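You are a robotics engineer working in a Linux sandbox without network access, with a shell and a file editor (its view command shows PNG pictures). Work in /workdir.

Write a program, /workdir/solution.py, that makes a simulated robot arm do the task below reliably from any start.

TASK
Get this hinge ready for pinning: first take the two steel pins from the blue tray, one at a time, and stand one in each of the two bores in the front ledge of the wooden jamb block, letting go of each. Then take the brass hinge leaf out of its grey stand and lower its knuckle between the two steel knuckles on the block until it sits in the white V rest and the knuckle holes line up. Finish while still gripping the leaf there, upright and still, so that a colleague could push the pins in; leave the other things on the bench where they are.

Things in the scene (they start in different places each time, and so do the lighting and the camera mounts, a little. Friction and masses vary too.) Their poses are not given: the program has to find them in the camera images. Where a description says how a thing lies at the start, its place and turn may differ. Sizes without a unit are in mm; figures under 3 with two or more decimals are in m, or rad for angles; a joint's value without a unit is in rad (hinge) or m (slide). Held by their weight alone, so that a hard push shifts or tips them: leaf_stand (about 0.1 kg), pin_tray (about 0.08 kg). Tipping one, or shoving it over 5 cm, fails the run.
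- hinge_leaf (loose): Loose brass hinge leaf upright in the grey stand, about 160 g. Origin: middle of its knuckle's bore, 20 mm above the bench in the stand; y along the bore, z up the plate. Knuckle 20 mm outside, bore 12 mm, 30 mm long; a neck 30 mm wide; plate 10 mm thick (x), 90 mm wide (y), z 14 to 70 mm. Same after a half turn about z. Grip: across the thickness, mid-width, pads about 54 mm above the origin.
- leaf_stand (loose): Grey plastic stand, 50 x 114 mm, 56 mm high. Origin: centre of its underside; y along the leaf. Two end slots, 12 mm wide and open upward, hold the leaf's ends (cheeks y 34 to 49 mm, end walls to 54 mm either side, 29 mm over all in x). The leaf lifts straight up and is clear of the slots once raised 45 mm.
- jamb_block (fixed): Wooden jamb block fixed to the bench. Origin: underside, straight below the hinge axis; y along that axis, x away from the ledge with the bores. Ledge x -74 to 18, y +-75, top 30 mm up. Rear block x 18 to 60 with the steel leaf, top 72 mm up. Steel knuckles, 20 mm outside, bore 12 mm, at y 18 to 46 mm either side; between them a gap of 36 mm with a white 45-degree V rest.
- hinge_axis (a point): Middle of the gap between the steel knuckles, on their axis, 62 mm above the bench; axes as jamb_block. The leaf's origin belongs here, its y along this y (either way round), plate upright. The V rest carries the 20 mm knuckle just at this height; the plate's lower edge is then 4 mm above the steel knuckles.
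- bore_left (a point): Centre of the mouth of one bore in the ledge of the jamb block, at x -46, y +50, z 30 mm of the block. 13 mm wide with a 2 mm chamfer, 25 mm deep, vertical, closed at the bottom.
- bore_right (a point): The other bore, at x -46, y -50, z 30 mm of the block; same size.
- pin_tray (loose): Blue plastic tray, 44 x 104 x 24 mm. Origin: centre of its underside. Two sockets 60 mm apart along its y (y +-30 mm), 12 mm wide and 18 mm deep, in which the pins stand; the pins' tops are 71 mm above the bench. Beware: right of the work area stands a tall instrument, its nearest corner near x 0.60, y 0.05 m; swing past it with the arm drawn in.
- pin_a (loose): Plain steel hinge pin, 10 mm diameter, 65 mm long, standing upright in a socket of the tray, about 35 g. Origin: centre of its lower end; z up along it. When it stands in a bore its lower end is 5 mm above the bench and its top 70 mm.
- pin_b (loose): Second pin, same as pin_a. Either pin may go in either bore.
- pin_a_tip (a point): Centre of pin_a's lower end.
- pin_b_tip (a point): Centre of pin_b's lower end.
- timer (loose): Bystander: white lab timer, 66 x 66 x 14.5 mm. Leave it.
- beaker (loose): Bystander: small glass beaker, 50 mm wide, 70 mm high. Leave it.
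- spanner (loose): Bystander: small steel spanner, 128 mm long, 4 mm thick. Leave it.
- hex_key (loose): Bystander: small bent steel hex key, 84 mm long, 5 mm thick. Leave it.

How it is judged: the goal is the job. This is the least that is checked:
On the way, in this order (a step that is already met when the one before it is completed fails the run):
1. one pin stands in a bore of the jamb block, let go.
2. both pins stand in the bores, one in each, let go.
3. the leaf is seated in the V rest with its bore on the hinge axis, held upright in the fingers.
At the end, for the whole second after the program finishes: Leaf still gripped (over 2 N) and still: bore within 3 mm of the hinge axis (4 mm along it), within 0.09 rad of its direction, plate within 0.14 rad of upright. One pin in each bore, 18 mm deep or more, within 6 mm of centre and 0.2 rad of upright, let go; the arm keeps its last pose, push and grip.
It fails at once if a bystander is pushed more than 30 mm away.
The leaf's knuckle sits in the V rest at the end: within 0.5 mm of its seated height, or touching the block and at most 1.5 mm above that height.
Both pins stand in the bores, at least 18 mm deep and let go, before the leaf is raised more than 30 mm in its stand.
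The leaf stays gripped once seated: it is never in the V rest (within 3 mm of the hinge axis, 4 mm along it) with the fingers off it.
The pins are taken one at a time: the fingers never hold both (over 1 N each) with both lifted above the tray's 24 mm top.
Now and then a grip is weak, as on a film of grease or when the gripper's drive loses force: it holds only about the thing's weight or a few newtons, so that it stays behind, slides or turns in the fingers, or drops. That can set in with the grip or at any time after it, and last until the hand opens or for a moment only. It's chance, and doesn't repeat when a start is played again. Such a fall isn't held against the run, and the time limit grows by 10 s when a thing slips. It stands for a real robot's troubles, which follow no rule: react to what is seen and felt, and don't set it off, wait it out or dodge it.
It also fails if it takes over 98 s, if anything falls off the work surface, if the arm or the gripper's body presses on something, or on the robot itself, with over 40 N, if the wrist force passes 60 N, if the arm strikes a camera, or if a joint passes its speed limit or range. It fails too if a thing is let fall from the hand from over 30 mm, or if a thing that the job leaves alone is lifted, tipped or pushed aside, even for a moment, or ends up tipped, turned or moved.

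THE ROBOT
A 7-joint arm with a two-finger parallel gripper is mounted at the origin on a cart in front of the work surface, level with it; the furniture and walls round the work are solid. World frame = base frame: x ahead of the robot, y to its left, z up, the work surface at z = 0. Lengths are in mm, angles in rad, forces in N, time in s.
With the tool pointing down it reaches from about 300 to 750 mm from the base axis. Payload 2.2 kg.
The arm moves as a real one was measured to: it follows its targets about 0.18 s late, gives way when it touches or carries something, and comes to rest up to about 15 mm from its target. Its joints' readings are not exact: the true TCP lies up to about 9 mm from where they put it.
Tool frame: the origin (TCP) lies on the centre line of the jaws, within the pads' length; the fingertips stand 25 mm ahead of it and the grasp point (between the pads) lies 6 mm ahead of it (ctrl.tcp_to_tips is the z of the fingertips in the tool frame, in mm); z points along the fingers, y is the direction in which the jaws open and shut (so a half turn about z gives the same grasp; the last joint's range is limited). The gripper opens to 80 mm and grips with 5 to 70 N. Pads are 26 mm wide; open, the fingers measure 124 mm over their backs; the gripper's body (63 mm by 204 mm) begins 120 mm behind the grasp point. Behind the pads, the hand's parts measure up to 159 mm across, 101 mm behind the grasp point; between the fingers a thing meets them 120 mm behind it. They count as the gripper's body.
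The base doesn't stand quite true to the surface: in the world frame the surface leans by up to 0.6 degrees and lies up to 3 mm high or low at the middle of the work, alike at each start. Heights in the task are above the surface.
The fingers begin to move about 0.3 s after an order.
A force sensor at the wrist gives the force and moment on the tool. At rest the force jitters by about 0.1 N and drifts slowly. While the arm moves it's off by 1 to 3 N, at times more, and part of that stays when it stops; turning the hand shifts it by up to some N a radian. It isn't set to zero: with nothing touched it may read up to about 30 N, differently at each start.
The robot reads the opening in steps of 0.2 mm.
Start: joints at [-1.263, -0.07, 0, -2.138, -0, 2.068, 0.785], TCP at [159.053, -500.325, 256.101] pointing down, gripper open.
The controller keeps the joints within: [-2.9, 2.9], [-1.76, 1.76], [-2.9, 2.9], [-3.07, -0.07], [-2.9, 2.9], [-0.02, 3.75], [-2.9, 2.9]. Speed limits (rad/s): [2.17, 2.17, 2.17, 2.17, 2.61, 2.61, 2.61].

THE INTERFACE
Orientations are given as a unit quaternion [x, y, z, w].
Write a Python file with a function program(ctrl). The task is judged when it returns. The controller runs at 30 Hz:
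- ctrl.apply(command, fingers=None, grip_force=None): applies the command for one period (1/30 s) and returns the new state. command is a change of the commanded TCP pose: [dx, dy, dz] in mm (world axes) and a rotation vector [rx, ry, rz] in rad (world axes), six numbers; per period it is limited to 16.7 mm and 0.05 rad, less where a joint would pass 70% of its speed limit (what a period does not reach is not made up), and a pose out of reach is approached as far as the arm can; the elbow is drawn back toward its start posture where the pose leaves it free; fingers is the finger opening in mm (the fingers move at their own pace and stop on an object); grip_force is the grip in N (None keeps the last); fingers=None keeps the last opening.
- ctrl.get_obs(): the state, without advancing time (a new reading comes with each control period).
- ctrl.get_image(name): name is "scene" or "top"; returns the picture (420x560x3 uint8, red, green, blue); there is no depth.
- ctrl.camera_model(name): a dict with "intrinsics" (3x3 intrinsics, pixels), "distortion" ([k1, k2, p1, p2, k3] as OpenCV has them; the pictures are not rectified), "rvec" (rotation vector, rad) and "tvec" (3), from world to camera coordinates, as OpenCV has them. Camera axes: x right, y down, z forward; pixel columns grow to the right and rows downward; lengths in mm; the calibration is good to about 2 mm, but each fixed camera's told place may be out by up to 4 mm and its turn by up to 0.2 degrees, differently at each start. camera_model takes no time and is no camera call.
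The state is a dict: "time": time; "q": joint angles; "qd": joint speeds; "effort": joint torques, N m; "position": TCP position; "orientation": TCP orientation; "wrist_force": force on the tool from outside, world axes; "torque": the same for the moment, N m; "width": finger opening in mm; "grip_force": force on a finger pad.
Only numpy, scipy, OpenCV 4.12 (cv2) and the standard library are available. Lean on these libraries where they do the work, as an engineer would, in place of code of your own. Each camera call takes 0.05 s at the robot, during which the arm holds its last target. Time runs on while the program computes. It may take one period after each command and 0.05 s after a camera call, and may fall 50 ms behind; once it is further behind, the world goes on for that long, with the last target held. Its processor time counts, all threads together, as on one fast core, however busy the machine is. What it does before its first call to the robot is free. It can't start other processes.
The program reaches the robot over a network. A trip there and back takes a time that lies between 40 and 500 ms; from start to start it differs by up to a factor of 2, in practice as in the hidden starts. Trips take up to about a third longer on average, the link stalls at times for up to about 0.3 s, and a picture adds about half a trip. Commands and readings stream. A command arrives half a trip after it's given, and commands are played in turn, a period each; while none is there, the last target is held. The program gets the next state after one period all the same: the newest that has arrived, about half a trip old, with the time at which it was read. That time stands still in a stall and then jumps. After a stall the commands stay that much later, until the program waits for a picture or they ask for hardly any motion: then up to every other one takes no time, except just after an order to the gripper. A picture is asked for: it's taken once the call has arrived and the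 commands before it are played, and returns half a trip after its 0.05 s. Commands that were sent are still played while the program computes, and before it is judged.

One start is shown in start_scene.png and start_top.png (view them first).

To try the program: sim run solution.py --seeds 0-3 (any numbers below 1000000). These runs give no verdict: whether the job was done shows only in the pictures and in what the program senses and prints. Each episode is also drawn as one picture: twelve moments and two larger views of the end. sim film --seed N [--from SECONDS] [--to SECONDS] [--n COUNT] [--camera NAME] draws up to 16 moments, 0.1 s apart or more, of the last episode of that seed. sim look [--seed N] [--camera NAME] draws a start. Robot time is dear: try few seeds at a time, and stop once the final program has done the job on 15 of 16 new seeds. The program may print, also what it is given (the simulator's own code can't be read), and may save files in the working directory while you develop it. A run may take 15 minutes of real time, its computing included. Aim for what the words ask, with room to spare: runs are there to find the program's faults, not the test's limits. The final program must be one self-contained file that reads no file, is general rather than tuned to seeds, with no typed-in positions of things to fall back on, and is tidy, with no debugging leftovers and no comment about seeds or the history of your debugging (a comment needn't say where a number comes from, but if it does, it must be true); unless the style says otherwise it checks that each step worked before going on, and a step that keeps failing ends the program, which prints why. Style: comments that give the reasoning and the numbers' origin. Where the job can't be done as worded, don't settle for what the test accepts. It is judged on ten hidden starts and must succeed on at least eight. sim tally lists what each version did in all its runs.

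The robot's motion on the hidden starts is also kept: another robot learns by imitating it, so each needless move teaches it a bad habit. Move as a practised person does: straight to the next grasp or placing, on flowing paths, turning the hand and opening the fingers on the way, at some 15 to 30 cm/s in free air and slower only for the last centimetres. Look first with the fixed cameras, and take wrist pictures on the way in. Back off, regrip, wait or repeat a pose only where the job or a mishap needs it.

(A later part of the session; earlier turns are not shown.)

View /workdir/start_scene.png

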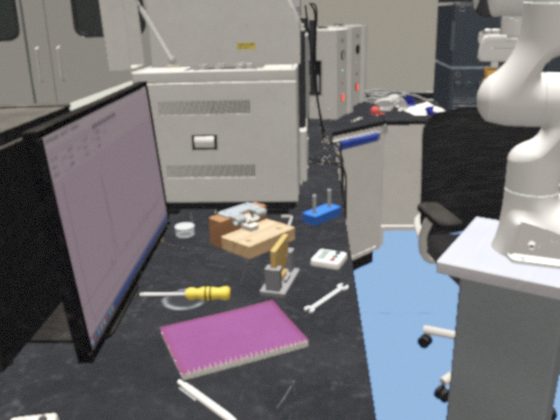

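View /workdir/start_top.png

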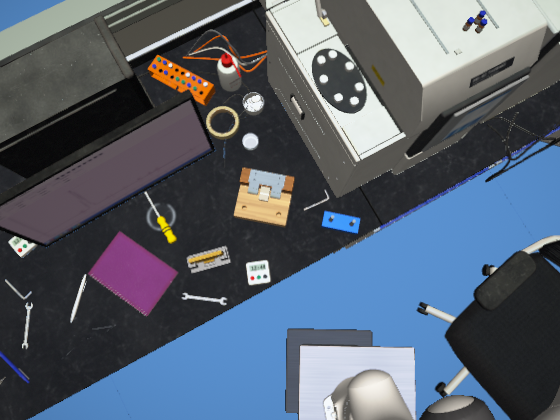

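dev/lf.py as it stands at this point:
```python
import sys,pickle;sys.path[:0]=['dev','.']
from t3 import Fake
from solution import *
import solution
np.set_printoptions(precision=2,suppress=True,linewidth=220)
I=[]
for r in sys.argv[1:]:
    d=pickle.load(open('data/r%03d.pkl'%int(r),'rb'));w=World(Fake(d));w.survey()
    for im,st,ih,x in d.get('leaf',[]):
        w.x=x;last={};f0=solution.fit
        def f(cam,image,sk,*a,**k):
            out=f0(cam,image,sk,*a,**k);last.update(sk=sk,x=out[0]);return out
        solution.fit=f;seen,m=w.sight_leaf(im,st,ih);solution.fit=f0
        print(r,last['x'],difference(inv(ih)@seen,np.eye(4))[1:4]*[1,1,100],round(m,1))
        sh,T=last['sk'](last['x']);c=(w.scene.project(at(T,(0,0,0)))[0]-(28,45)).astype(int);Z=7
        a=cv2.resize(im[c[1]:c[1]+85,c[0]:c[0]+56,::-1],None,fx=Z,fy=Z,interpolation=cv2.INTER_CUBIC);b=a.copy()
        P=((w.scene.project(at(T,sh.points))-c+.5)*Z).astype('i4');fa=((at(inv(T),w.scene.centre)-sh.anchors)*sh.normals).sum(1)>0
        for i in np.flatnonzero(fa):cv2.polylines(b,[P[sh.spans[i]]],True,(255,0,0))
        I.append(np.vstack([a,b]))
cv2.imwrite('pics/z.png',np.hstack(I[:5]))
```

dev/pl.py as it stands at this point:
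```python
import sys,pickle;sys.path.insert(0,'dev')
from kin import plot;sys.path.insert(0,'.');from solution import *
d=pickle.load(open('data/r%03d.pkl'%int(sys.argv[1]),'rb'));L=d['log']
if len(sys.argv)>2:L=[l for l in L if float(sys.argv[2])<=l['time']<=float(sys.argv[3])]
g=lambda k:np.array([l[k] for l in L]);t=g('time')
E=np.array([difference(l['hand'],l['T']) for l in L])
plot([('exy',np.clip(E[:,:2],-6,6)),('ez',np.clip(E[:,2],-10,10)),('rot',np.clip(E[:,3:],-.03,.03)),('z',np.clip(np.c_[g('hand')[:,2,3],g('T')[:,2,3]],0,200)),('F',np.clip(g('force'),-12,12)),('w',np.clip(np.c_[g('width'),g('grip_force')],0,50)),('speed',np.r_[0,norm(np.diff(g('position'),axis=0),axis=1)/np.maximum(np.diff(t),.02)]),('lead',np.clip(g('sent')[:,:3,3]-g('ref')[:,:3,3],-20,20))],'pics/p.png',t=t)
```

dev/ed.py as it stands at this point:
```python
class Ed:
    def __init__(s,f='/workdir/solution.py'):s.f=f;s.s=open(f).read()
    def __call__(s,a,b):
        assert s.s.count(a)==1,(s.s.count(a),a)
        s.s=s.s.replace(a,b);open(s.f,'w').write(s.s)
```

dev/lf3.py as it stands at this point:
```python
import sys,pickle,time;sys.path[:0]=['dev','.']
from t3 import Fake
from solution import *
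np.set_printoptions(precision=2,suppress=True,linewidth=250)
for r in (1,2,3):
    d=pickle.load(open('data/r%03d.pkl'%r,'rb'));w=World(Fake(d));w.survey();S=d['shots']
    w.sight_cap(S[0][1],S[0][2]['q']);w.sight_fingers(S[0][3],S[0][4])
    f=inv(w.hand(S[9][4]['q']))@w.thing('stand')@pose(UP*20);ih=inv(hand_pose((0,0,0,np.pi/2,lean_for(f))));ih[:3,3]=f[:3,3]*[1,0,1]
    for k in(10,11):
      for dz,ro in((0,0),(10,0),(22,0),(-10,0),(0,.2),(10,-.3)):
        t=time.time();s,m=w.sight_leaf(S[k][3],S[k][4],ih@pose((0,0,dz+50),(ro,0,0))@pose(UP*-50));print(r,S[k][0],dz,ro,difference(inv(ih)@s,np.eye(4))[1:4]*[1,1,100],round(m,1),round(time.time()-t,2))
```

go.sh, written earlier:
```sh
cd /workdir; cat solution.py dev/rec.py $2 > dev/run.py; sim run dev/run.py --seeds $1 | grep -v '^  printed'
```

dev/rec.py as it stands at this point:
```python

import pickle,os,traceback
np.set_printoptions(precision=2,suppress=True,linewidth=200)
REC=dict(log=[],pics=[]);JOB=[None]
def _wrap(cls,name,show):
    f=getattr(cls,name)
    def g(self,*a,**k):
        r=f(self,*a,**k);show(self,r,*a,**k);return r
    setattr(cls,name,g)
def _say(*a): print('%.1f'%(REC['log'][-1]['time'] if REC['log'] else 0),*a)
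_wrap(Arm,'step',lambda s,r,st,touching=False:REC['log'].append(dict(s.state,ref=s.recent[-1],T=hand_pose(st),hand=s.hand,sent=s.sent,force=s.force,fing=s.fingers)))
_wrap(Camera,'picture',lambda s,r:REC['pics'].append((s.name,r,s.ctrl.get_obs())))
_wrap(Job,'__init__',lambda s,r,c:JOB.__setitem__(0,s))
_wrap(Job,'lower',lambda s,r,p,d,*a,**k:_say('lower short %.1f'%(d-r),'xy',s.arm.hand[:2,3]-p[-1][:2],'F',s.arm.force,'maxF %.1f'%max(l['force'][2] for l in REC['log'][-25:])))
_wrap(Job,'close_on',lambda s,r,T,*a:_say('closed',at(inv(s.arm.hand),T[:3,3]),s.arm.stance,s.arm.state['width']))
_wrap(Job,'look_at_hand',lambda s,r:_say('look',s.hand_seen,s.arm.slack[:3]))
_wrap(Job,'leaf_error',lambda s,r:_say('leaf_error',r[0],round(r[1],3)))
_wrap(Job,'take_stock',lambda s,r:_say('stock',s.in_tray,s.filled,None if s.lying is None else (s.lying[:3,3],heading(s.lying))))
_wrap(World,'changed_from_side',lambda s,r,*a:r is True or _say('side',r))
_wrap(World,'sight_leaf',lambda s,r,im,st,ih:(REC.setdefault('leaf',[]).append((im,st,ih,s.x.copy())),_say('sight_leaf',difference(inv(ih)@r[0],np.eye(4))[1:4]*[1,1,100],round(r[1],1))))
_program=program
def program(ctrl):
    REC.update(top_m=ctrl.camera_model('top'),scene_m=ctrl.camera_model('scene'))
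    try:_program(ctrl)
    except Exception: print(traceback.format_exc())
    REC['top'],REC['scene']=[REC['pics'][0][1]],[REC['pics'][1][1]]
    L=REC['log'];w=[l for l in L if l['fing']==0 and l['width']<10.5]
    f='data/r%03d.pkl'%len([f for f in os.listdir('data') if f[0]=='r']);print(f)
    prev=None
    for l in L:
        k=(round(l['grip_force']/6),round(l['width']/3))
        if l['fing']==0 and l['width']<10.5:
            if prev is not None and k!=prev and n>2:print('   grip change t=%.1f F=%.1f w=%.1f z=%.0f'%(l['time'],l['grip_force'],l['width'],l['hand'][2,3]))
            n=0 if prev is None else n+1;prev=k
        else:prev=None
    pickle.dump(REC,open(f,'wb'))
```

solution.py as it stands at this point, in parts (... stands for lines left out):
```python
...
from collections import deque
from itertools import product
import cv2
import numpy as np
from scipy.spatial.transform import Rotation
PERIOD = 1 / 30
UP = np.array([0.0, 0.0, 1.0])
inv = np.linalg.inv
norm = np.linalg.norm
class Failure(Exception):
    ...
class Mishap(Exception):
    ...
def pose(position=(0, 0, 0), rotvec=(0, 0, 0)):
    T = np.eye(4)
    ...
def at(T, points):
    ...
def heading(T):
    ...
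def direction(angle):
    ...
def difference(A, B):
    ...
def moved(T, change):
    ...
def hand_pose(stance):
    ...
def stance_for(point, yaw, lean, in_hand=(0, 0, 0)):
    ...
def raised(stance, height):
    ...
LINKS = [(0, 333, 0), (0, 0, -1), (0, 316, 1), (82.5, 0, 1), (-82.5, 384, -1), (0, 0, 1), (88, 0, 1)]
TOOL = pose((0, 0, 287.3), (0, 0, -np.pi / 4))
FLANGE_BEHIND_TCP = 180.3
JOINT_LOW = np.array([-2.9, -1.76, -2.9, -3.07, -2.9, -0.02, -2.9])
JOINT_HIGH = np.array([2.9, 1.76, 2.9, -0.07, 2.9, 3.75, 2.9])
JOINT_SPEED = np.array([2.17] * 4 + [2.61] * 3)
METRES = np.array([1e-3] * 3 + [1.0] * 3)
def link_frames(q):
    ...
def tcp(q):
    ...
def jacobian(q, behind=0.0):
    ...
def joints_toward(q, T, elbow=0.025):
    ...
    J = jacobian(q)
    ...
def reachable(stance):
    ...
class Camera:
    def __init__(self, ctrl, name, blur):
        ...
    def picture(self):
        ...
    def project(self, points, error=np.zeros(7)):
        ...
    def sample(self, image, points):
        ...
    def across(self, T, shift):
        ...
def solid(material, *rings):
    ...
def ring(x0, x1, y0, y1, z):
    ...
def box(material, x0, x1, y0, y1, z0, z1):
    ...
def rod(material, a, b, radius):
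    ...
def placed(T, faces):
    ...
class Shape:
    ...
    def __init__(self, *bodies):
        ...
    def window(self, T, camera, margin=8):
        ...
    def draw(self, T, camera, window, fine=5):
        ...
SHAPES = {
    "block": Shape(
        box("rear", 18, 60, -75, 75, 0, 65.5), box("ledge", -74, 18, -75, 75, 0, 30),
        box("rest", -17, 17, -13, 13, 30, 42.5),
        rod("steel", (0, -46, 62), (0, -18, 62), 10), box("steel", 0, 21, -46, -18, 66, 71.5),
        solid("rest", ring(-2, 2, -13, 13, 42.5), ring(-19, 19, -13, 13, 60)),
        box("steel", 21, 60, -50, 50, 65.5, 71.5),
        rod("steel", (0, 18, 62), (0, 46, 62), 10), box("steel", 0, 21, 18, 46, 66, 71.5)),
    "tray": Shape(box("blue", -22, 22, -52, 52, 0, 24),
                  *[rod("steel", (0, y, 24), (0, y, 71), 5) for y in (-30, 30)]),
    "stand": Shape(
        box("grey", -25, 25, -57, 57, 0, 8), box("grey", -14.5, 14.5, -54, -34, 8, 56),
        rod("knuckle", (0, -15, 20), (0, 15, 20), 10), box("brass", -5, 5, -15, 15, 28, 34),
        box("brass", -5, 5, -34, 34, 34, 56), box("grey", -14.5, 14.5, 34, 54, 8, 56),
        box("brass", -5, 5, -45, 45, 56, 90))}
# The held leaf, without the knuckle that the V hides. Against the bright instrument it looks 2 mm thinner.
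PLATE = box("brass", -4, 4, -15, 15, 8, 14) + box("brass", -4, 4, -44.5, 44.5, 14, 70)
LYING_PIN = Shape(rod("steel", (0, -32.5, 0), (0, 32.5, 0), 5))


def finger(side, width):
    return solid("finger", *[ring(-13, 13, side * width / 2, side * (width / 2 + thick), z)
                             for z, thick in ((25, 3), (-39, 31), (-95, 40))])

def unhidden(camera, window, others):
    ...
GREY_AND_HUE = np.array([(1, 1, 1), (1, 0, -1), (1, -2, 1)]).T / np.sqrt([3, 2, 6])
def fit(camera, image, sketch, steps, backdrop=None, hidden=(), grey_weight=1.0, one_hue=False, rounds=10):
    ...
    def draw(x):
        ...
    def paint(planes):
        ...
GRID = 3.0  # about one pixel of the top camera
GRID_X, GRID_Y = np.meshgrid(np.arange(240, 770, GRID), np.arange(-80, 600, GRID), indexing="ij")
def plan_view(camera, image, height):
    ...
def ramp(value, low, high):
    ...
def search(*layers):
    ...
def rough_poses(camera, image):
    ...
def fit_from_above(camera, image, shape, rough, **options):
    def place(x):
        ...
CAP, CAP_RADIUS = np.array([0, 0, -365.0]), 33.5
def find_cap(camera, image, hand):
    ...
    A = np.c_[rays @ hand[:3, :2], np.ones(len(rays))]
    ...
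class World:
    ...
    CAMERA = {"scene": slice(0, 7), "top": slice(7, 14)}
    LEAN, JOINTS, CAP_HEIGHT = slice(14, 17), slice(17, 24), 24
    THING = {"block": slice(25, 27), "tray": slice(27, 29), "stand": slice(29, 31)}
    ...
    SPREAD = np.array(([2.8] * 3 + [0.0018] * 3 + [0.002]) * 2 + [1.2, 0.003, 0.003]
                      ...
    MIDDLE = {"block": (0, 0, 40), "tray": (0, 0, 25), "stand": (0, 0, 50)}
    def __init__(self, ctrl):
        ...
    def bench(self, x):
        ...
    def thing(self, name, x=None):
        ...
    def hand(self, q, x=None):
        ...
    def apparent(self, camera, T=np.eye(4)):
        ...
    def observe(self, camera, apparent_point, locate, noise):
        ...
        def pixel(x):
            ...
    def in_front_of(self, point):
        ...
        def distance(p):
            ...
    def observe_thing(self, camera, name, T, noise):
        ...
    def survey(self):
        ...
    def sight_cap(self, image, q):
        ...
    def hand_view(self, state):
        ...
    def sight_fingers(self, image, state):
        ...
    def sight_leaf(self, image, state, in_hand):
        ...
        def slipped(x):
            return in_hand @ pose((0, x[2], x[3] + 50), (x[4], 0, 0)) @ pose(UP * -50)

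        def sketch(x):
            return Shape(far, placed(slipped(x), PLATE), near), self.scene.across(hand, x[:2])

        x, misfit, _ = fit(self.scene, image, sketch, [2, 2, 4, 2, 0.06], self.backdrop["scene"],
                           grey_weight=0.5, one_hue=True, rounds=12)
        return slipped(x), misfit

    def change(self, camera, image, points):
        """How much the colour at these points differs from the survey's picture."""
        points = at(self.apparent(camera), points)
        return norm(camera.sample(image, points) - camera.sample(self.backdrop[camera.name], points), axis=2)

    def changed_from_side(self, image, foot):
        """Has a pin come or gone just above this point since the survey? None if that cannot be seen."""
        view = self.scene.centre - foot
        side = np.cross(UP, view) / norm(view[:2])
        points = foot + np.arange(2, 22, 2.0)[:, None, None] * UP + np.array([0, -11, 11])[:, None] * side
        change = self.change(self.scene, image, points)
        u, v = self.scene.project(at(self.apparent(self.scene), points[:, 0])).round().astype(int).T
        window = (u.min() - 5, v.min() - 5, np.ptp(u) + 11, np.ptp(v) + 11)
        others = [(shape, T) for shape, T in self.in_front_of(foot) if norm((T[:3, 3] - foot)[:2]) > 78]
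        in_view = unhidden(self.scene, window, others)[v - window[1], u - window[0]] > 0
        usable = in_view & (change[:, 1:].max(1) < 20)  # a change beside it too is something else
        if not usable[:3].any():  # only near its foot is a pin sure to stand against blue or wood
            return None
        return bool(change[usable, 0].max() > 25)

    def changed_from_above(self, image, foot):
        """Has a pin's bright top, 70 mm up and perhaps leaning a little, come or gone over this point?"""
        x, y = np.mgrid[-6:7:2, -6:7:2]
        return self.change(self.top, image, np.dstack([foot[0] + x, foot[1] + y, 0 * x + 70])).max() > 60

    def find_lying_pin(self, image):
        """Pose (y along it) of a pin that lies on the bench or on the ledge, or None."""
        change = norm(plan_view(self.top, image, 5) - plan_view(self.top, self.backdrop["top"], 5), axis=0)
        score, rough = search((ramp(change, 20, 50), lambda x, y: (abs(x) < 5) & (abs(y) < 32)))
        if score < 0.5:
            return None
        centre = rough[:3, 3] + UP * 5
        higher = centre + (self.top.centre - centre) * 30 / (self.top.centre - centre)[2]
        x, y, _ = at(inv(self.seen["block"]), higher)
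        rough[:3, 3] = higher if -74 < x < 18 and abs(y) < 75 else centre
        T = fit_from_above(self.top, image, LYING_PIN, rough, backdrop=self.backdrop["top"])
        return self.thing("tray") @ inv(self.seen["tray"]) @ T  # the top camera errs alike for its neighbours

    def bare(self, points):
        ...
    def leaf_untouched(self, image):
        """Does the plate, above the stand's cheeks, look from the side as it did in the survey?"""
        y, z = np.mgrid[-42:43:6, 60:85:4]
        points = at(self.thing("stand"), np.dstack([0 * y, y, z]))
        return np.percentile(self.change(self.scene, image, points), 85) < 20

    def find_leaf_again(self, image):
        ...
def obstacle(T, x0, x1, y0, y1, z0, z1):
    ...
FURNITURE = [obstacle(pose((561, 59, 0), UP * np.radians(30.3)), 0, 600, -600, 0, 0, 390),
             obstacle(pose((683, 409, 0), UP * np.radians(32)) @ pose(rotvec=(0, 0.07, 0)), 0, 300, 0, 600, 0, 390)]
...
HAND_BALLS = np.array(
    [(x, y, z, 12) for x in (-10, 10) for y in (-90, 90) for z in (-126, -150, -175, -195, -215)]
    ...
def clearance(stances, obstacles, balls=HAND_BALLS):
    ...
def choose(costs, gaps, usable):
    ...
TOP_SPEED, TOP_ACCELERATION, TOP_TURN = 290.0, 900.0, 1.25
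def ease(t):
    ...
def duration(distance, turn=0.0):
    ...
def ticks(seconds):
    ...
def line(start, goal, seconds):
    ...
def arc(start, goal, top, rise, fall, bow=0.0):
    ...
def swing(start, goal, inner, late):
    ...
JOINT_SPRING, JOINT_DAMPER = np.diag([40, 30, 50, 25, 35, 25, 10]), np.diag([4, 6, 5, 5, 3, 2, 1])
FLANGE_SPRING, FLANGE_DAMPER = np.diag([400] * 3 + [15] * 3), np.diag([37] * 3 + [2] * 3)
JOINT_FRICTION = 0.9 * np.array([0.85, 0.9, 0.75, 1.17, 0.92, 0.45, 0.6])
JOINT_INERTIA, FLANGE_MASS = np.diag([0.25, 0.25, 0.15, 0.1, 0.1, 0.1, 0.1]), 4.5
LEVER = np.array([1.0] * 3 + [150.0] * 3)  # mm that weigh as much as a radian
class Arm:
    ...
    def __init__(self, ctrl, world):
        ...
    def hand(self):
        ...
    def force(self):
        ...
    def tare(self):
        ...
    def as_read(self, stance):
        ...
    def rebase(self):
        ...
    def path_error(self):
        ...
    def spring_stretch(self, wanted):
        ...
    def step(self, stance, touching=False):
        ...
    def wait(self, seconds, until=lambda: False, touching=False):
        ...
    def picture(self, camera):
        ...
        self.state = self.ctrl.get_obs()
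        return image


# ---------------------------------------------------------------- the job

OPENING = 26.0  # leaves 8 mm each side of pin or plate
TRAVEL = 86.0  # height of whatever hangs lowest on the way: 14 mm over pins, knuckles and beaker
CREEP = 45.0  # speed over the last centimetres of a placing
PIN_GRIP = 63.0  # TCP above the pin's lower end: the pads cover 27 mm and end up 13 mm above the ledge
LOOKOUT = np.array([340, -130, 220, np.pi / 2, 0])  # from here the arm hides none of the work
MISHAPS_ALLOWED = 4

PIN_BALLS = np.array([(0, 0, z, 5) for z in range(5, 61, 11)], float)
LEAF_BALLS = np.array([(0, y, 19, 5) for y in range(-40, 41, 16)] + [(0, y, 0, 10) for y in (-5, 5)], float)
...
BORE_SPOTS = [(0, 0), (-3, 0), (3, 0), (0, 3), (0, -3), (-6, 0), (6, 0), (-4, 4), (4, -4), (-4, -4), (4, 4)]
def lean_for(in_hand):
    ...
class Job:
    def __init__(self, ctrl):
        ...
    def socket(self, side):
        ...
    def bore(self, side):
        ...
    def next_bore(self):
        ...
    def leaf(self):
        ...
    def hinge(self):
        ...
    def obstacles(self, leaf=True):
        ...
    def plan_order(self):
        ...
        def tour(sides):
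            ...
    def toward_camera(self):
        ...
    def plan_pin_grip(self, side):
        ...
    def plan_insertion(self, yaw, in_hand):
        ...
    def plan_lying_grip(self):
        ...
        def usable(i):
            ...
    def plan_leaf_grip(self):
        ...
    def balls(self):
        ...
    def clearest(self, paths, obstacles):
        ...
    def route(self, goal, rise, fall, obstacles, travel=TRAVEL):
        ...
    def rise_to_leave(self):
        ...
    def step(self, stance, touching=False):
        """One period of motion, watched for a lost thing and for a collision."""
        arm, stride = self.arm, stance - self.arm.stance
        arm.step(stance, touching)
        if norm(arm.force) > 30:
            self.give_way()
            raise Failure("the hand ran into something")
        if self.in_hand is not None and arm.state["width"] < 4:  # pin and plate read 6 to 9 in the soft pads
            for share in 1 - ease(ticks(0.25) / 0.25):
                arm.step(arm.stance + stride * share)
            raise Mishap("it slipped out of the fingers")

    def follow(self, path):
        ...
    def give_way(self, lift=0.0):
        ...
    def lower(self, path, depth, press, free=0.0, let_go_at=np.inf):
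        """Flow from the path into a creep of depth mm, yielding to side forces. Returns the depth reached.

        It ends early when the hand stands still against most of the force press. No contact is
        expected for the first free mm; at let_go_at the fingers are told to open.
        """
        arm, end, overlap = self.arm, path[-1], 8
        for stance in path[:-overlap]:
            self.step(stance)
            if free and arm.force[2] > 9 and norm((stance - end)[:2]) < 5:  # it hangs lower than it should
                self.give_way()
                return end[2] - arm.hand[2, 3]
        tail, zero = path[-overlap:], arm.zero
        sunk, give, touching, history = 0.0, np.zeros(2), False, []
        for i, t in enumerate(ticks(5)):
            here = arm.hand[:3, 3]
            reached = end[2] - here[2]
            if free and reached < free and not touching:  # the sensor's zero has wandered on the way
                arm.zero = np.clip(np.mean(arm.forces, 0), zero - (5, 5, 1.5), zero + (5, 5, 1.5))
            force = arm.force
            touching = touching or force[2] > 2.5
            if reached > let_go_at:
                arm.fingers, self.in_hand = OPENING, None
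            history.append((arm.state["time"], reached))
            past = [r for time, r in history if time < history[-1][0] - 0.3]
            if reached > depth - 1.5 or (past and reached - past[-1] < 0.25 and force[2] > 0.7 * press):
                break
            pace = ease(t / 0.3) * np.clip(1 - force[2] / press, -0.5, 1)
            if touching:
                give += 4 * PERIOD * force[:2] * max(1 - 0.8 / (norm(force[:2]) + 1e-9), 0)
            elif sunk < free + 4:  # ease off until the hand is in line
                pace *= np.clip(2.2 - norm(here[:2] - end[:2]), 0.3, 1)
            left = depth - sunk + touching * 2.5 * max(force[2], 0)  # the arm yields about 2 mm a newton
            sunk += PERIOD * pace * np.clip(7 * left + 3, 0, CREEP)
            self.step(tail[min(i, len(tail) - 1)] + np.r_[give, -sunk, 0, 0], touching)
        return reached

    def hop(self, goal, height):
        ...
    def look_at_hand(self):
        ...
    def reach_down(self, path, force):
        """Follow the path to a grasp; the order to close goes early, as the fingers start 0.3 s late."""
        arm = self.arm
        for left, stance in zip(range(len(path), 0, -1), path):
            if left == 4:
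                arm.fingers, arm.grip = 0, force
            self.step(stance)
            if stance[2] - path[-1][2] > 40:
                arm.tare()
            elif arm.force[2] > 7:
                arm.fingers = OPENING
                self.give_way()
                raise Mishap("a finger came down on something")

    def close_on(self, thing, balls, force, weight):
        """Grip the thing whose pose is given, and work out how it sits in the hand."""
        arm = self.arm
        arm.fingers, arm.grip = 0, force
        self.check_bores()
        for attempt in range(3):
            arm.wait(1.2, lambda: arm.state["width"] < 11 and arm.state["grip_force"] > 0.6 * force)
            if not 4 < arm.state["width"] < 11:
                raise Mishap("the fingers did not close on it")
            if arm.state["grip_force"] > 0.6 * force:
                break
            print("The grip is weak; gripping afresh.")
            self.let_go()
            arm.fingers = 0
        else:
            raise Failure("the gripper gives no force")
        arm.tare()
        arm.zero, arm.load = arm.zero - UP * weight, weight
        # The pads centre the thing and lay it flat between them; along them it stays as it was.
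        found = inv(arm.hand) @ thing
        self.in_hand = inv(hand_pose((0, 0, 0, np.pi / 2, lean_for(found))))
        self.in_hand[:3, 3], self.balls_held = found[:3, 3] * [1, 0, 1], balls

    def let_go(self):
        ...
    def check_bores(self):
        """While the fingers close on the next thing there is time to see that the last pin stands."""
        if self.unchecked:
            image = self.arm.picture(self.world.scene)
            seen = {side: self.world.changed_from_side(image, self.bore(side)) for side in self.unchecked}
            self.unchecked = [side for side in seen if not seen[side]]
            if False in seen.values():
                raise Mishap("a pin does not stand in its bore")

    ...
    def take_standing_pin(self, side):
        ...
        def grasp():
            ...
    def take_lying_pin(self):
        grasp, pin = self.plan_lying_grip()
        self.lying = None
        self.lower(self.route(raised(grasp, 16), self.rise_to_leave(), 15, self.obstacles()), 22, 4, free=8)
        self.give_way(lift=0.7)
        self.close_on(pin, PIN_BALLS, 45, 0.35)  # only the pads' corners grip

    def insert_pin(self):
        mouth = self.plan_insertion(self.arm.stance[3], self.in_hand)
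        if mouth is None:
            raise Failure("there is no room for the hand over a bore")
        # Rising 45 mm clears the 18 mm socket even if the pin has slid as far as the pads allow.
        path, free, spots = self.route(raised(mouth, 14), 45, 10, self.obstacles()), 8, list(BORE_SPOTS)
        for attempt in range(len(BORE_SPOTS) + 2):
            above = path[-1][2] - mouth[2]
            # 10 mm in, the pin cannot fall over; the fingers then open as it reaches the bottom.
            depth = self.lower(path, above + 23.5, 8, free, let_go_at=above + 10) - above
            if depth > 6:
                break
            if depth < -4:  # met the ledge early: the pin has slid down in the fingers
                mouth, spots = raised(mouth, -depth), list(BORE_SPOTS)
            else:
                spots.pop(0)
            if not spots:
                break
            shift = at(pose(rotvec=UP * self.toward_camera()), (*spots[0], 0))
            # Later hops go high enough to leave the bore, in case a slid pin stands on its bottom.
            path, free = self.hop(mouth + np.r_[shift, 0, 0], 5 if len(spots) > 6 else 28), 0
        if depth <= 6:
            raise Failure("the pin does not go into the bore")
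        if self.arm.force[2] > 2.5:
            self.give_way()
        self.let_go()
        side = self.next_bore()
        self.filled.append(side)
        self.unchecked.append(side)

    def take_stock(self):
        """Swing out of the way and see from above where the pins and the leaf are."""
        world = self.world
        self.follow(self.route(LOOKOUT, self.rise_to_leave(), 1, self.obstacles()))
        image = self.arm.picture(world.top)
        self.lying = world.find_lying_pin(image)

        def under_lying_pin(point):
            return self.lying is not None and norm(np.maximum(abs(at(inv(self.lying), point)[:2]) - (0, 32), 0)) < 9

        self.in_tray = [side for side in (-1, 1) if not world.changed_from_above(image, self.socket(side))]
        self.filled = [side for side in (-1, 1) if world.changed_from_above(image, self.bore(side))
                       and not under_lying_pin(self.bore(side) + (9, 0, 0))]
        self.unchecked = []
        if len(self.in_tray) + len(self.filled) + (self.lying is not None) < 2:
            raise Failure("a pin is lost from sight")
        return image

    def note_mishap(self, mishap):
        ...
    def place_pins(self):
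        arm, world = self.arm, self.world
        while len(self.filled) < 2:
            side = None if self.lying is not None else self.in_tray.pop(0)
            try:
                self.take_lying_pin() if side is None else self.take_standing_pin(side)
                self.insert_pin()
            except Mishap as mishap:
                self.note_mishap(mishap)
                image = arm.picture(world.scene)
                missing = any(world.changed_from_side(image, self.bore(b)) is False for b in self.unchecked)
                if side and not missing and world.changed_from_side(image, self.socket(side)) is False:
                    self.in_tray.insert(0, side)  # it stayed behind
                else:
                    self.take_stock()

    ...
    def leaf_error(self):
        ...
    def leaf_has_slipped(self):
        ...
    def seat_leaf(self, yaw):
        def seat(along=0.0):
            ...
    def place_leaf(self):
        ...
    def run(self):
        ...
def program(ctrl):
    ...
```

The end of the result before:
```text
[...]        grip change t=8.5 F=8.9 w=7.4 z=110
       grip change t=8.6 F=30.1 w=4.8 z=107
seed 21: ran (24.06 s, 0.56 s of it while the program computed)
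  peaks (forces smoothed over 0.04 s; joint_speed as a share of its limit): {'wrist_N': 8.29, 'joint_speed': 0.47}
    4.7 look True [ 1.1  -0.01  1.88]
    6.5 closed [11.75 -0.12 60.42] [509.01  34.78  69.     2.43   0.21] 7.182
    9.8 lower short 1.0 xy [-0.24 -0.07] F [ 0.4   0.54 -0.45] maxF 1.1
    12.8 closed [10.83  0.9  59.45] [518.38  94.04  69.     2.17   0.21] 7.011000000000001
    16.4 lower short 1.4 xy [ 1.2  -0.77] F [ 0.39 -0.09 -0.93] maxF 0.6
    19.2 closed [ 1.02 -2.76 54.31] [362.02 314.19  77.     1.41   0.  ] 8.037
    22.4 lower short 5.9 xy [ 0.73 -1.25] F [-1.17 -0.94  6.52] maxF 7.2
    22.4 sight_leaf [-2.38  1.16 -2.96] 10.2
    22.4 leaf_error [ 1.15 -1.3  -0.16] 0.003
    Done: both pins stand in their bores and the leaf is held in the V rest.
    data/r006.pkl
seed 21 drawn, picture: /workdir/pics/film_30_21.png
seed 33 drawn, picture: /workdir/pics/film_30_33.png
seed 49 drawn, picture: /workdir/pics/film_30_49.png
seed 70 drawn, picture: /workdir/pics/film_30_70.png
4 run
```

```bash
cd /workdir; python3 dev/lf.py 7 9; python3 dev/pl.py 8 6 17
```

View /workdir/pics/z.png

View /workdir/pics/p.png

```text
7 [-0.01 -0.39  1.18  0.53 -0.03] [-0.5   0.55 -3.36] 7.3
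9 [ 0.36  8.33 -0.45 10.45 -0.04] [-2.38 10.49 -3.86] 10.7
9 [ 0.33  8.1  -0.78 -0.56 -0.04] [-2.55 -0.53 -3.53] 10.6
9 [ 0.16  6.92 -1.15 -4.83 -0.02] [-2.09 -4.82 -1.89] 11.1
9 [ 0.34  8.15 -0.45  4.4  -0.04] [-2.22  4.43 -3.53] 10.8
9 [ 0.17  7.75 -0.94 -0.6  -0.04] [-2.98 -0.56 -4.08] 10.7
9 [ 0.02  6.84 -1.5  -4.85 -0.02] [-2.52 -4.84 -2.04] 11.1
9 [ 0.32  8.13 -0.69  4.7  -0.04] [-2.67  4.74 -3.96] 10.7
```

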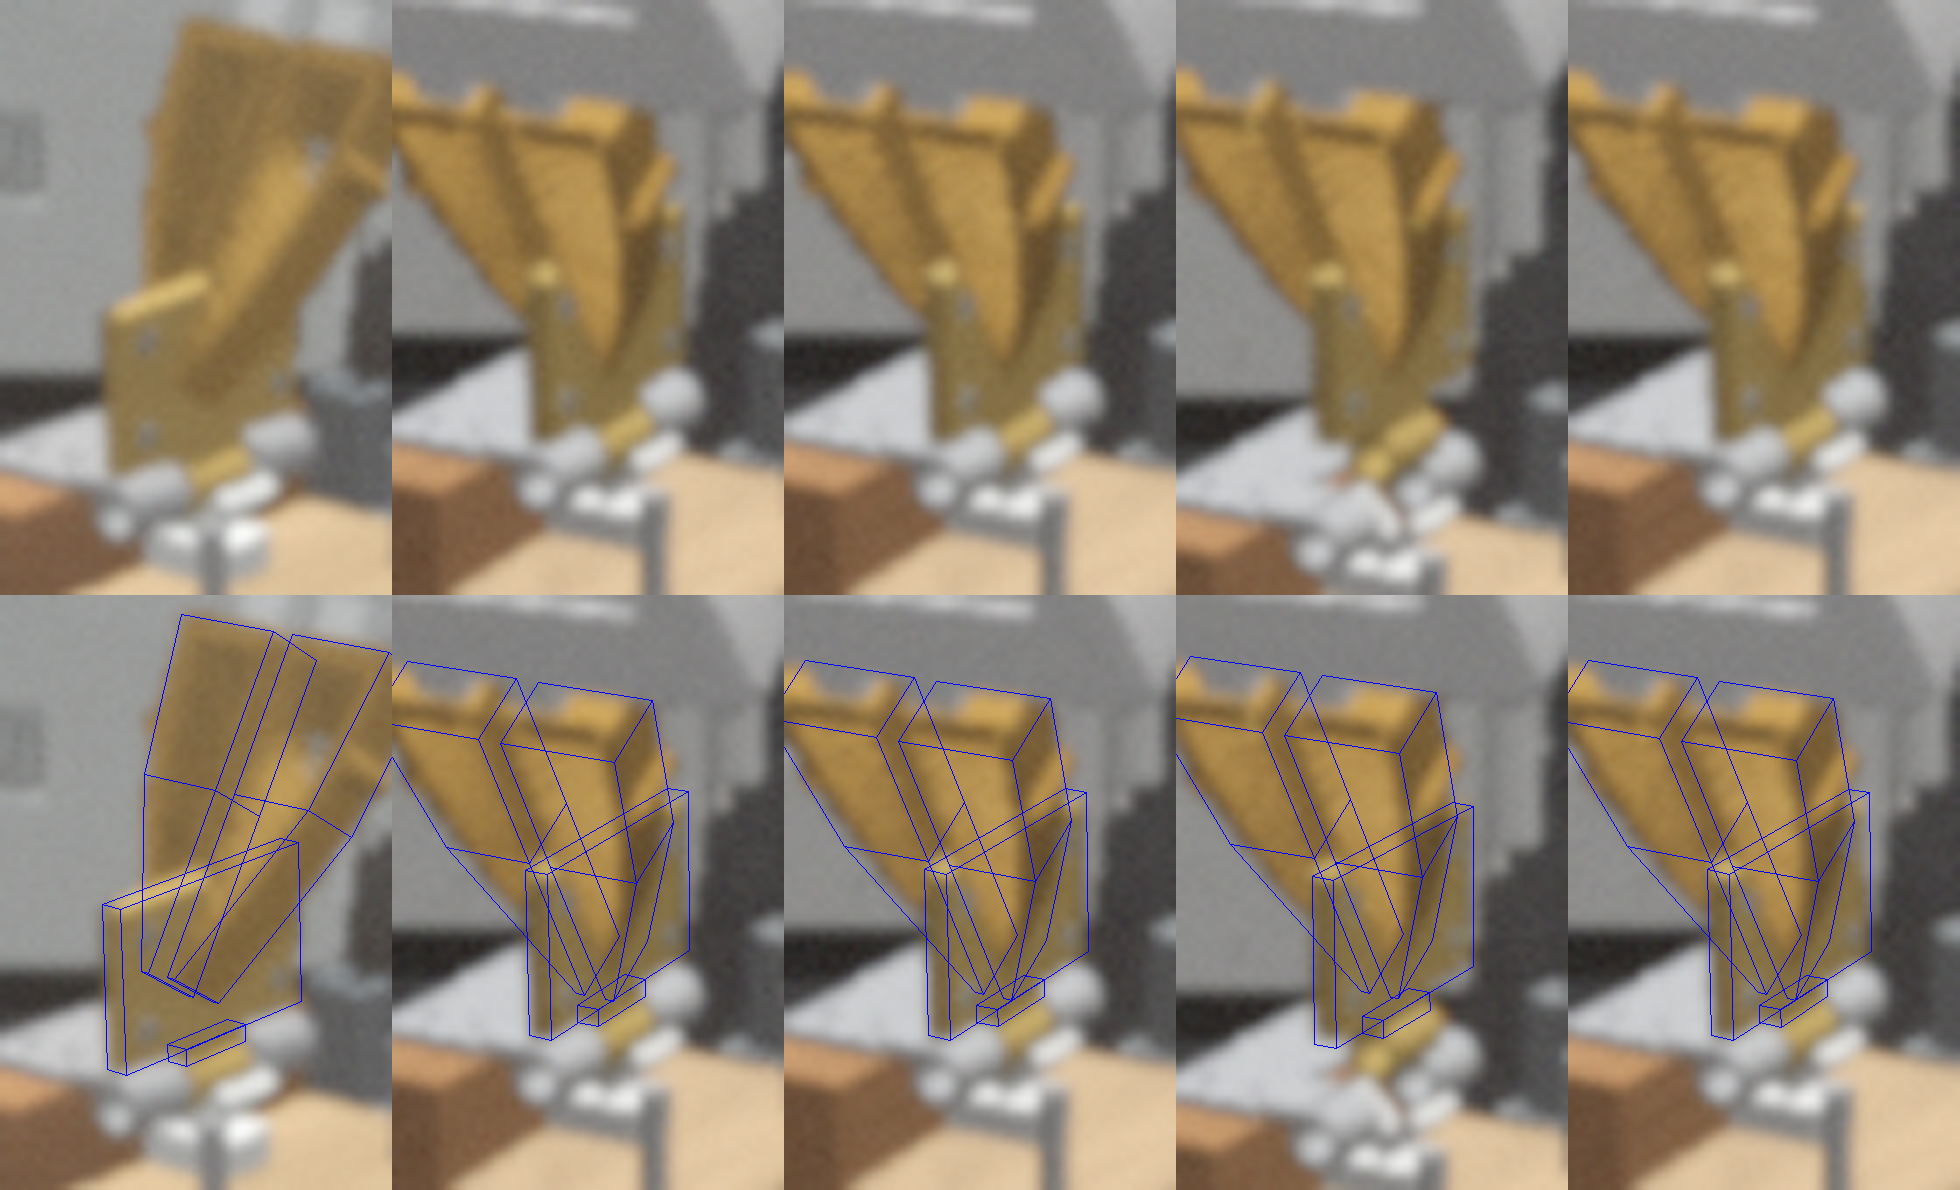

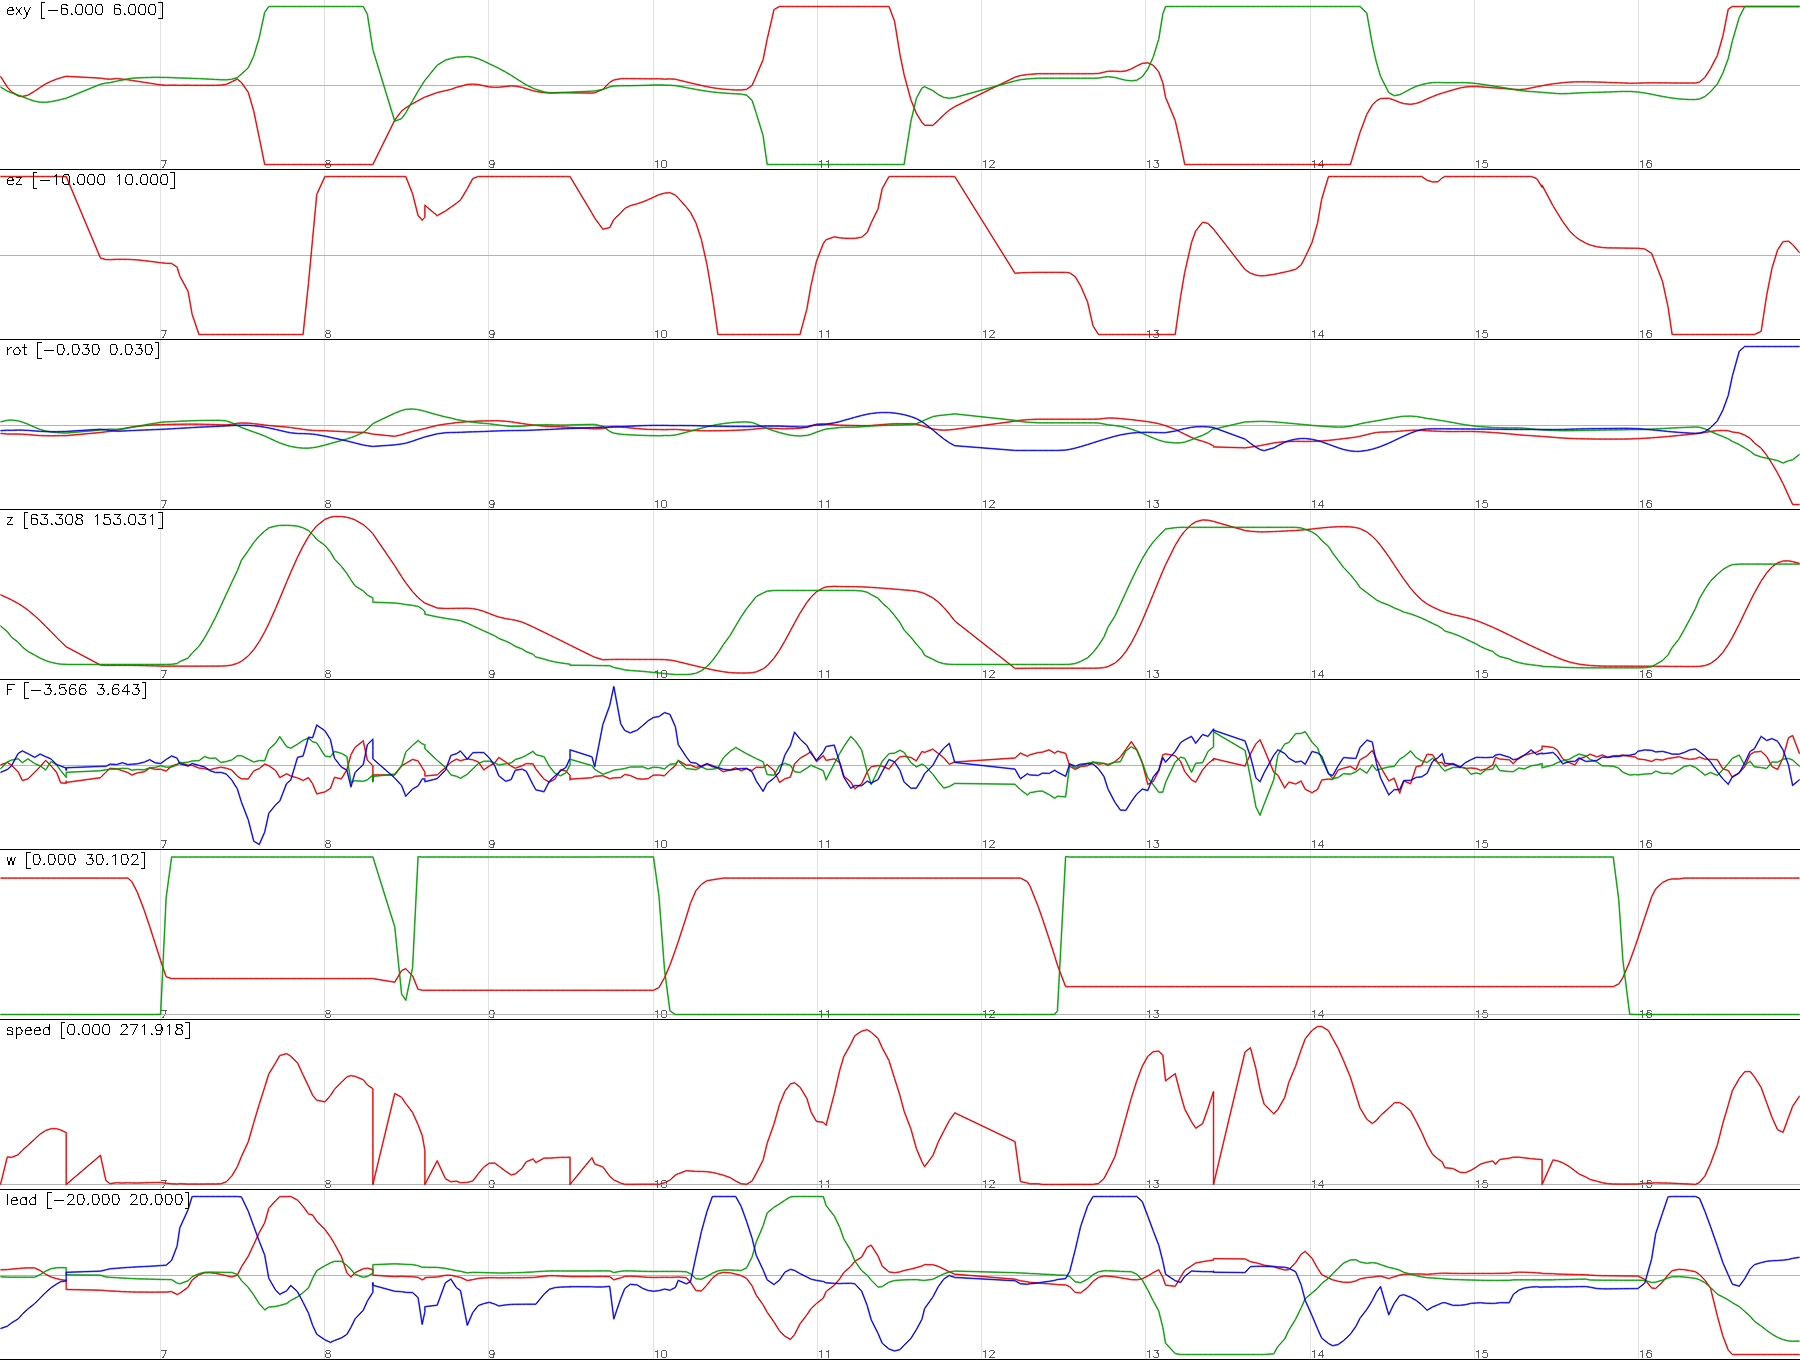

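```bash
cd /workdir; python3 - <<'E'
import sys;sys.path.insert(0,'dev')
from ed import Ed
rep=Ed()
rep('''            return in_hand @ pose((0, x[2], x[3] + 50), (x[4], 0, 0)) @ pose(UP * -50)
''','''            return in_hand @ pose((0, x[0], x[1] + 50), (x[2], 0, 0)) @ pose(UP * -50)
''')
rep('''self.scene.across(hand, x[:2])

        x, misfit, _ = fit(self.scene, image, sketch, [2, 2, 4, 2, 0.06], self.backdrop["scene"],
                           grey_weight=0.5, one_hue=True, rounds=12)
        return slipped(x), misfit
''','''self.scene.across(hand, np.r_[x[3], 0])

        x, misfit, _ = fit(self.scene, image, sketch, [4, 2, 0.06, 2], self.backdrop["scene"],
                           [(FINGER_ROOTS, hand)], grey_weight=0.5, one_hue=True, rounds=14)
        return slipped(x), misfit
''')
rep('''LYING_PIN =''','''FINGER_ROOTS = Shape(box("hand", -20, 20, -55, 55, -130, -75))  # too intricate to draw, so left out of a fit
LYING_PIN =''')
a=rep.s.index("    def changed_from_side");b=rep.s.index("    def find_lying_pin")
rep(rep.s[a:b],'''    def pin_from_side(self, image, foot, there_at_first):
        """Does a pin stand on this point? None if the scene camera cannot tell."""
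        view = self.scene.centre - foot
        side = np.cross(UP, view) / norm(view[:2])
        offsets = np.array([0, -2, 2, -11, 11])[:, None]  # the pin, the pin leaning, and beside it
        points = at(self.apparent(self.scene), foot + np.arange(2, 22, 2.0)[:, None, None] * UP + offsets * side)
        now, before = self.scene.sample(image, points), self.scene.sample(self.backdrop["scene"], points)
        u, v = self.scene.project(points[:, 0]).round().astype(int).T
        window = (u.min() - 5, v.min() - 5, np.ptp(u) + 11, np.ptp(v) + 11)
        others = [(shape, T) for shape, T in self.in_front_of(foot) if norm((T[:3, 3] - foot)[:2]) > 78]
        in_view = unhidden(self.scene, window, others)[v - window[1], u - window[0]] > 0
        usable = in_view & (norm(now - before, axis=2)[:, 3:].max(1) < 20)  # a change beside it is something else
        if not usable[:3].any():  # only near its foot is a pin sure to stand against blue or wood
            return None
        change = norm(now[:, :3] - before[:, :1], axis=2)[usable]
        return bool(change.min(1).max() < 25 if there_at_first else change[:, 0].max() > 25)

    def pin_from_above(self, image, foot, there_at_first):
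        """Is there a pin's white top, 70 mm up and perhaps leaning a little, over this point?"""
        x, y = np.mgrid[-6:7:2, -6:7:2]
        points = at(self.apparent(self.top), np.dstack([foot[0] + x, foot[1] + y, 0 * x + 70]))
        now, before = self.top.sample(image, points), self.top.sample(self.backdrop["top"], points)
        if there_at_first:  # the blue tray has little red
            return now[..., 0].max() > (before[..., 0].max() + np.percentile(before[..., 0], 20)) / 2
        return (now - before)[..., 2].max() > 30  # and wood has little blue

''')
rep('''    def change(self, camera, image, points):
        """How much the colour at these points differs from the survey's picture."""
        points = at(self.apparent(camera), points)
        return norm(camera.sample(image, points) - camera.sample(self.backdrop[camera.name], points), axis=2)

''','')
rep('''        points = at(self.thing("stand"), np.dstack([0 * y, y, z]))
        return np.percentile(self.change(self.scene, image, points), 85) < 20
''','''        points = at(self.apparent(self.scene, self.thing("stand")), np.dstack([0 * y, y, z]))
        change = self.scene.sample(image, points) - self.scene.sample(self.backdrop["scene"], points)
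        return np.percentile(norm(change, axis=2), 85) < 20
''')
rep("self.world.changed_from_side(image, self.bore(side)) for","self.world.pin_from_side(image, self.bore(side), False) for")
rep("if not world.changed_from_above(image, self.socket(side))]","if world.pin_from_above(image, self.socket(side), True)]")
rep("world.changed_from_above(image, self.bore(side))","world.pin_from_above(image, self.bore(side), False)")
rep('''                image = arm.picture(world.scene)
                missing = any(world.changed_from_side(image, self.bore(b)) is False for b in self.unchecked)
                if side and not missing and world.changed_from_side(image, self.socket(side)) is False:
                    self.in_tray.insert(0, side)  # it stayed behind
                else:
''','''                # Most often the pin has stayed in its socket, and a glance shows it; else a full look is due.
                if side and self.mishaps == 1 and world.pin_from_side(arm.picture(world.scene), self.socket(side), True):
                    self.in_tray.insert(0, side)
                else:
''')
rep('''arm.state["width"] < 4:  # pin and plate read 6 to 9 in the soft pads''','''arm.state["width"] < EMPTY:''')
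rep('''if not 4 < arm.state["width"] < 11:''','''if not EMPTY < arm.state["width"] < 11:''')
rep('''TRAVEL = 86.0''','''EMPTY = 1.5  # the pads are soft: on the 10 mm pin or plate the opening reads 4.5 to 9
TRAVEL = 86.0''')
rep("CREEP = 45.0","CREEP = 55.0")
rep("path[-1], 8\n","path[-1], 12\n")
rep("norm(here[:2] - end[:2]), 0.3, 1)","norm(here[:2] - end[:2]), 0.35, 1)")
rep("raised(mouth, 14), 45, 10,","raised(mouth, 14), 45, 20,")
rep("self.close_on(pin, PIN_BALLS, 45, 0.35)  # only the pads' corners grip","self.close_on(pin, PIN_BALLS, 25, 0.35)")
rep('''        """Follow the path to a grasp; the order to close goes early, as the fingers start 0.3 s late."""
        arm = self.arm
        for left, stance in zip(range(len(path), 0, -1), path):
            if left == 4:
''','''        """Follow the path to a grasp. Once in line the order to close goes early, as the fingers start 0.3 s late."""
        arm = self.arm

        def in_line():  # to about the play of a pin in its socket or of the leaf in its slots
            return abs(at(inv(arm.hand), path[-1][:3])[1]) < 1.3

        for left, stance in zip(range(len(path), 0, -1), path):
            if left <= 9 and in_line():
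''')
rep('''                raise Mishap("a finger came down on something")
''','''                raise Mishap("a finger came down on something")
        arm.wait(0.6, lambda: arm.fingers == 0 or in_line())
''')
rep=Ed('dev/rec.py')
rep("_wrap(World,'changed_from_side',lambda s,r,*a:r is True or _say('side',r))","_wrap(World,'pin_from_side',lambda s,r,*a:r is True or _say('side',r,a[2]))")
E
python3 dev/lf.py 4 5 6 7 8 9;python3 dev/lf3.py | grep -E ' (0|22) 0 '
cat > dev/inj.py <<'E'

# fault injection: open the fingers for a moment, unknown to the program
_p2=program
class Faulty:
    def __init__(s,c,plan):s.c=c;s.plan=plan;s.n=0;s.k=0;s.prev=None;s.left=0
    def __getattr__(s,a):return getattr(s.c,a)
    def apply(s,cmd,fingers=None,grip_force=None):
        j=JOB[0];held=j is not None and j.in_hand is not None
        if held and not s.prev:s.n+=1;s.k=0
        s.prev=held;s.k+=1
        if held and s.plan.get(s.n,(None,))[0]==s.k:s.left=s.plan[s.n][1];_say('INJECT')
        if s.left>0:s.left-=1;fingers=12
        return s.c.apply(cmd,fingers=fingers,grip_force=grip_force)
def program(ctrl): _p2(Faulty(ctrl,PLAN))
E
(cat dev/inj.py; echo "PLAN={2:(18,8)}") > /tmp/i1.py; bash dev/go.sh 22,24 /tmp/i1.py
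```

```text
4 [ 0.01 -0.61 -0.02 -0.  ] [-0.86 -0.6  -1.74] 7.0
5 [-2.75  5.6  -0.02 -0.12] [-3.92  5.61 -2.35] 8.9
5 [-8.25 -1.34 -0.01  0.27] [-8.81 -1.34 -1.13] 9.8
5 [-9.22 -1.22 -0.02  0.22] [-10.21  -1.21  -1.98] 10.0
5 [-10.7   -0.35   0.03  -0.02] [-9.43 -0.34  2.53] 8.9
6 [-0.88 -0.85 -0.03 -0.77] [-2.38 -0.83 -3.  ] 9.7
7 [ 0.66  0.71 -0.04 -0.37] [-1.17  0.74 -3.67] 7.8
8 [-0.62 -0.56 -0.02 -0.19] [-1.69 -0.55 -2.14] 8.8
9 [-4.71  0.72 -0.05 -1.94] [-7.29  0.78 -5.15] 7.3
9 [-4.72 -9.97 -0.04 -1.79] [-6.89 -9.92 -4.36] 7.1
9 [ -4.28 -12.65  -0.03  -1.66] [ -5.67 -12.63  -2.78] 8.6
9 [-4.54 -5.18 -0.05 -1.88] [-6.94 -5.12 -4.8 ] 7.5
9 [-4.48 -9.5  -0.05 -1.79] [-7.01 -9.44 -5.07] 7.3
9 [ -4.43 -12.49  -0.03  -1.71] [ -5.94 -12.47  -3.03] 8.6
9 [-4.42 -4.66 -0.05 -1.77] [-6.81 -4.61 -4.77] 7.4
1 V 0 0 [-0.42 -1.11 -0.56] 7.2 0.05
1 V 22 0 [-0.89 -0.67 -1.42] 6.2 0.2
1 end 0 0 [-0.77 -0.68 -1.37] 7.0 0.07
1 end 22 0 [-1.26 -0.69 -2.59] 6.4 0.19
2 V 0 0 [-2.11 -2.73 -2.96] 9.5 0.31
2 V 22 0 [-2.35 -2.15 -4.45] 8.8 0.32
2 end 0 0 [-2.79 -0.04 -3.45] 8.5 0.31
2 end 22 0 [-3.24 -0.47 -5.64] 8.7 0.38
3 V 0 0 [-0.65 -0.64 -1.  ] 9.0 0.05
3 V 22 0 [-1.46 -0.32 -2.99] 8.1 0.17
3 end 0 0 [-0.66 -0.41 -1.04] 8.5 0.09
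3 end 22 0 [-0.99 -0.3  -1.87] 8.1 0.19
seed 22: ran (38.88 s, 0.68 s of it while the program computed)
  peaks (forces smoothed over 0.04 s; joint_speed as a share of its limit): {'wrist_N': 8.68, 'joint_speed': 0.53}
    4.7 look True [ 0.73 -0.19  0.67]
    6.4 closed [-0.86 -1.06 62.3 ] [487.96 226.68  69.     2.24   0.  ] 7.182
    9.1 lower short 1.0 xy [-0.45 -0.4 ] F [-0.01 -0.26 -0.7 ] maxF 0.6
    11.7 closed [ 0.99  1.45 60.57] [505.59 284.03  69.     2.24   0.  ] 7.011000000000001
    12.2 INJECT
    Mishap: it slipped out of the fingers
    13.9 side False True
    18.0 stock [] [-1] (array([609.02, 359.95,  35.  ]), np.float64(-0.9596109269862407))
    23.4 lower short 6.2 xy [-0.39  0.86] F [-1.28  0.29  4.24] maxF 4.2
    24.4 closed [31.88  1.25 51.49] [590.46 348.08  58.8    0.61  -0.61] 6.327
    29.3 lower short 25.5 xy [ 6.47 -3.67] F [-1.51 -0.34  9.51] maxF 9.8
    31.1 lower short 1.4 xy [ 2.39 -1.14] F [-0.46  0.48  2.31] maxF 3.3
    34.2 closed [ 0.13 -1.07 54.32] [477.42 416.83  77.     1.63   0.  ] 8.037
    37.3 lower short 5.8 xy [0.87 1.93] F [-1.21 -0.54  8.6 ] maxF 8.6
    37.3 sight_leaf [-3.66 -0.29 -3.85] 9.3
    37.3 leaf_error [ 1.12  2.35 -0.2 ] -0.008
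    Done: both pins stand in their bores and the leaf is held in the V rest.
    data/r011.pkl
       grip change t=12.6 F=8.6 w=7.9 z=155
       grip change t=12.7 F=0.5 w=9.7 z=154
       grip change t=13.1 F=0.0 w=0.9 z=123
seed 24: ran (20.09 s, 0.61 s of it while the program computed)
  peaks (forces smoothed over 0.04 s; joint_speed as a share of its limit): {'wrist_N': 2.19, 'joint_speed': 0.57}
    5.1 look True [0.36 0.94 0.89]
    6.8 closed [-0.57 -0.63 61.93] [463.76 313.84  69.     2.25   0.  ] 6.840000000000001
    9.6 lower short 1.4 xy [-0.19 -0.54] F [ 0.02 -0.04  0.02] maxF 0.8
    12.4 closed [ 2.4   1.18 60.4 ] [473.11 373.11  69.     2.25   0.  ] 7.182
    12.9 INJECT
    Mishap: it slipped out of the fingers
    14.7 side False True
    18.4 stock [] [1] (array([522.82, 261.5 ,   5.  ]), np.float64(-1.5050969669343381))
    Stopped: a pin was dropped where the fingers have no room to pick it up
    data/r010.pkl
       grip change t=13.4 F=15.9 w=7.5 z=150
       grip change t=13.4 F=0.5 w=9.7 z=149
       grip change t=13.8 F=0.0 w=0.9 z=138
seed 22 drawn, picture: /workdir/pics/film_32_22.png
seed 24 drawn, picture: /workdir/pics/film_32_24.png
2 run
```

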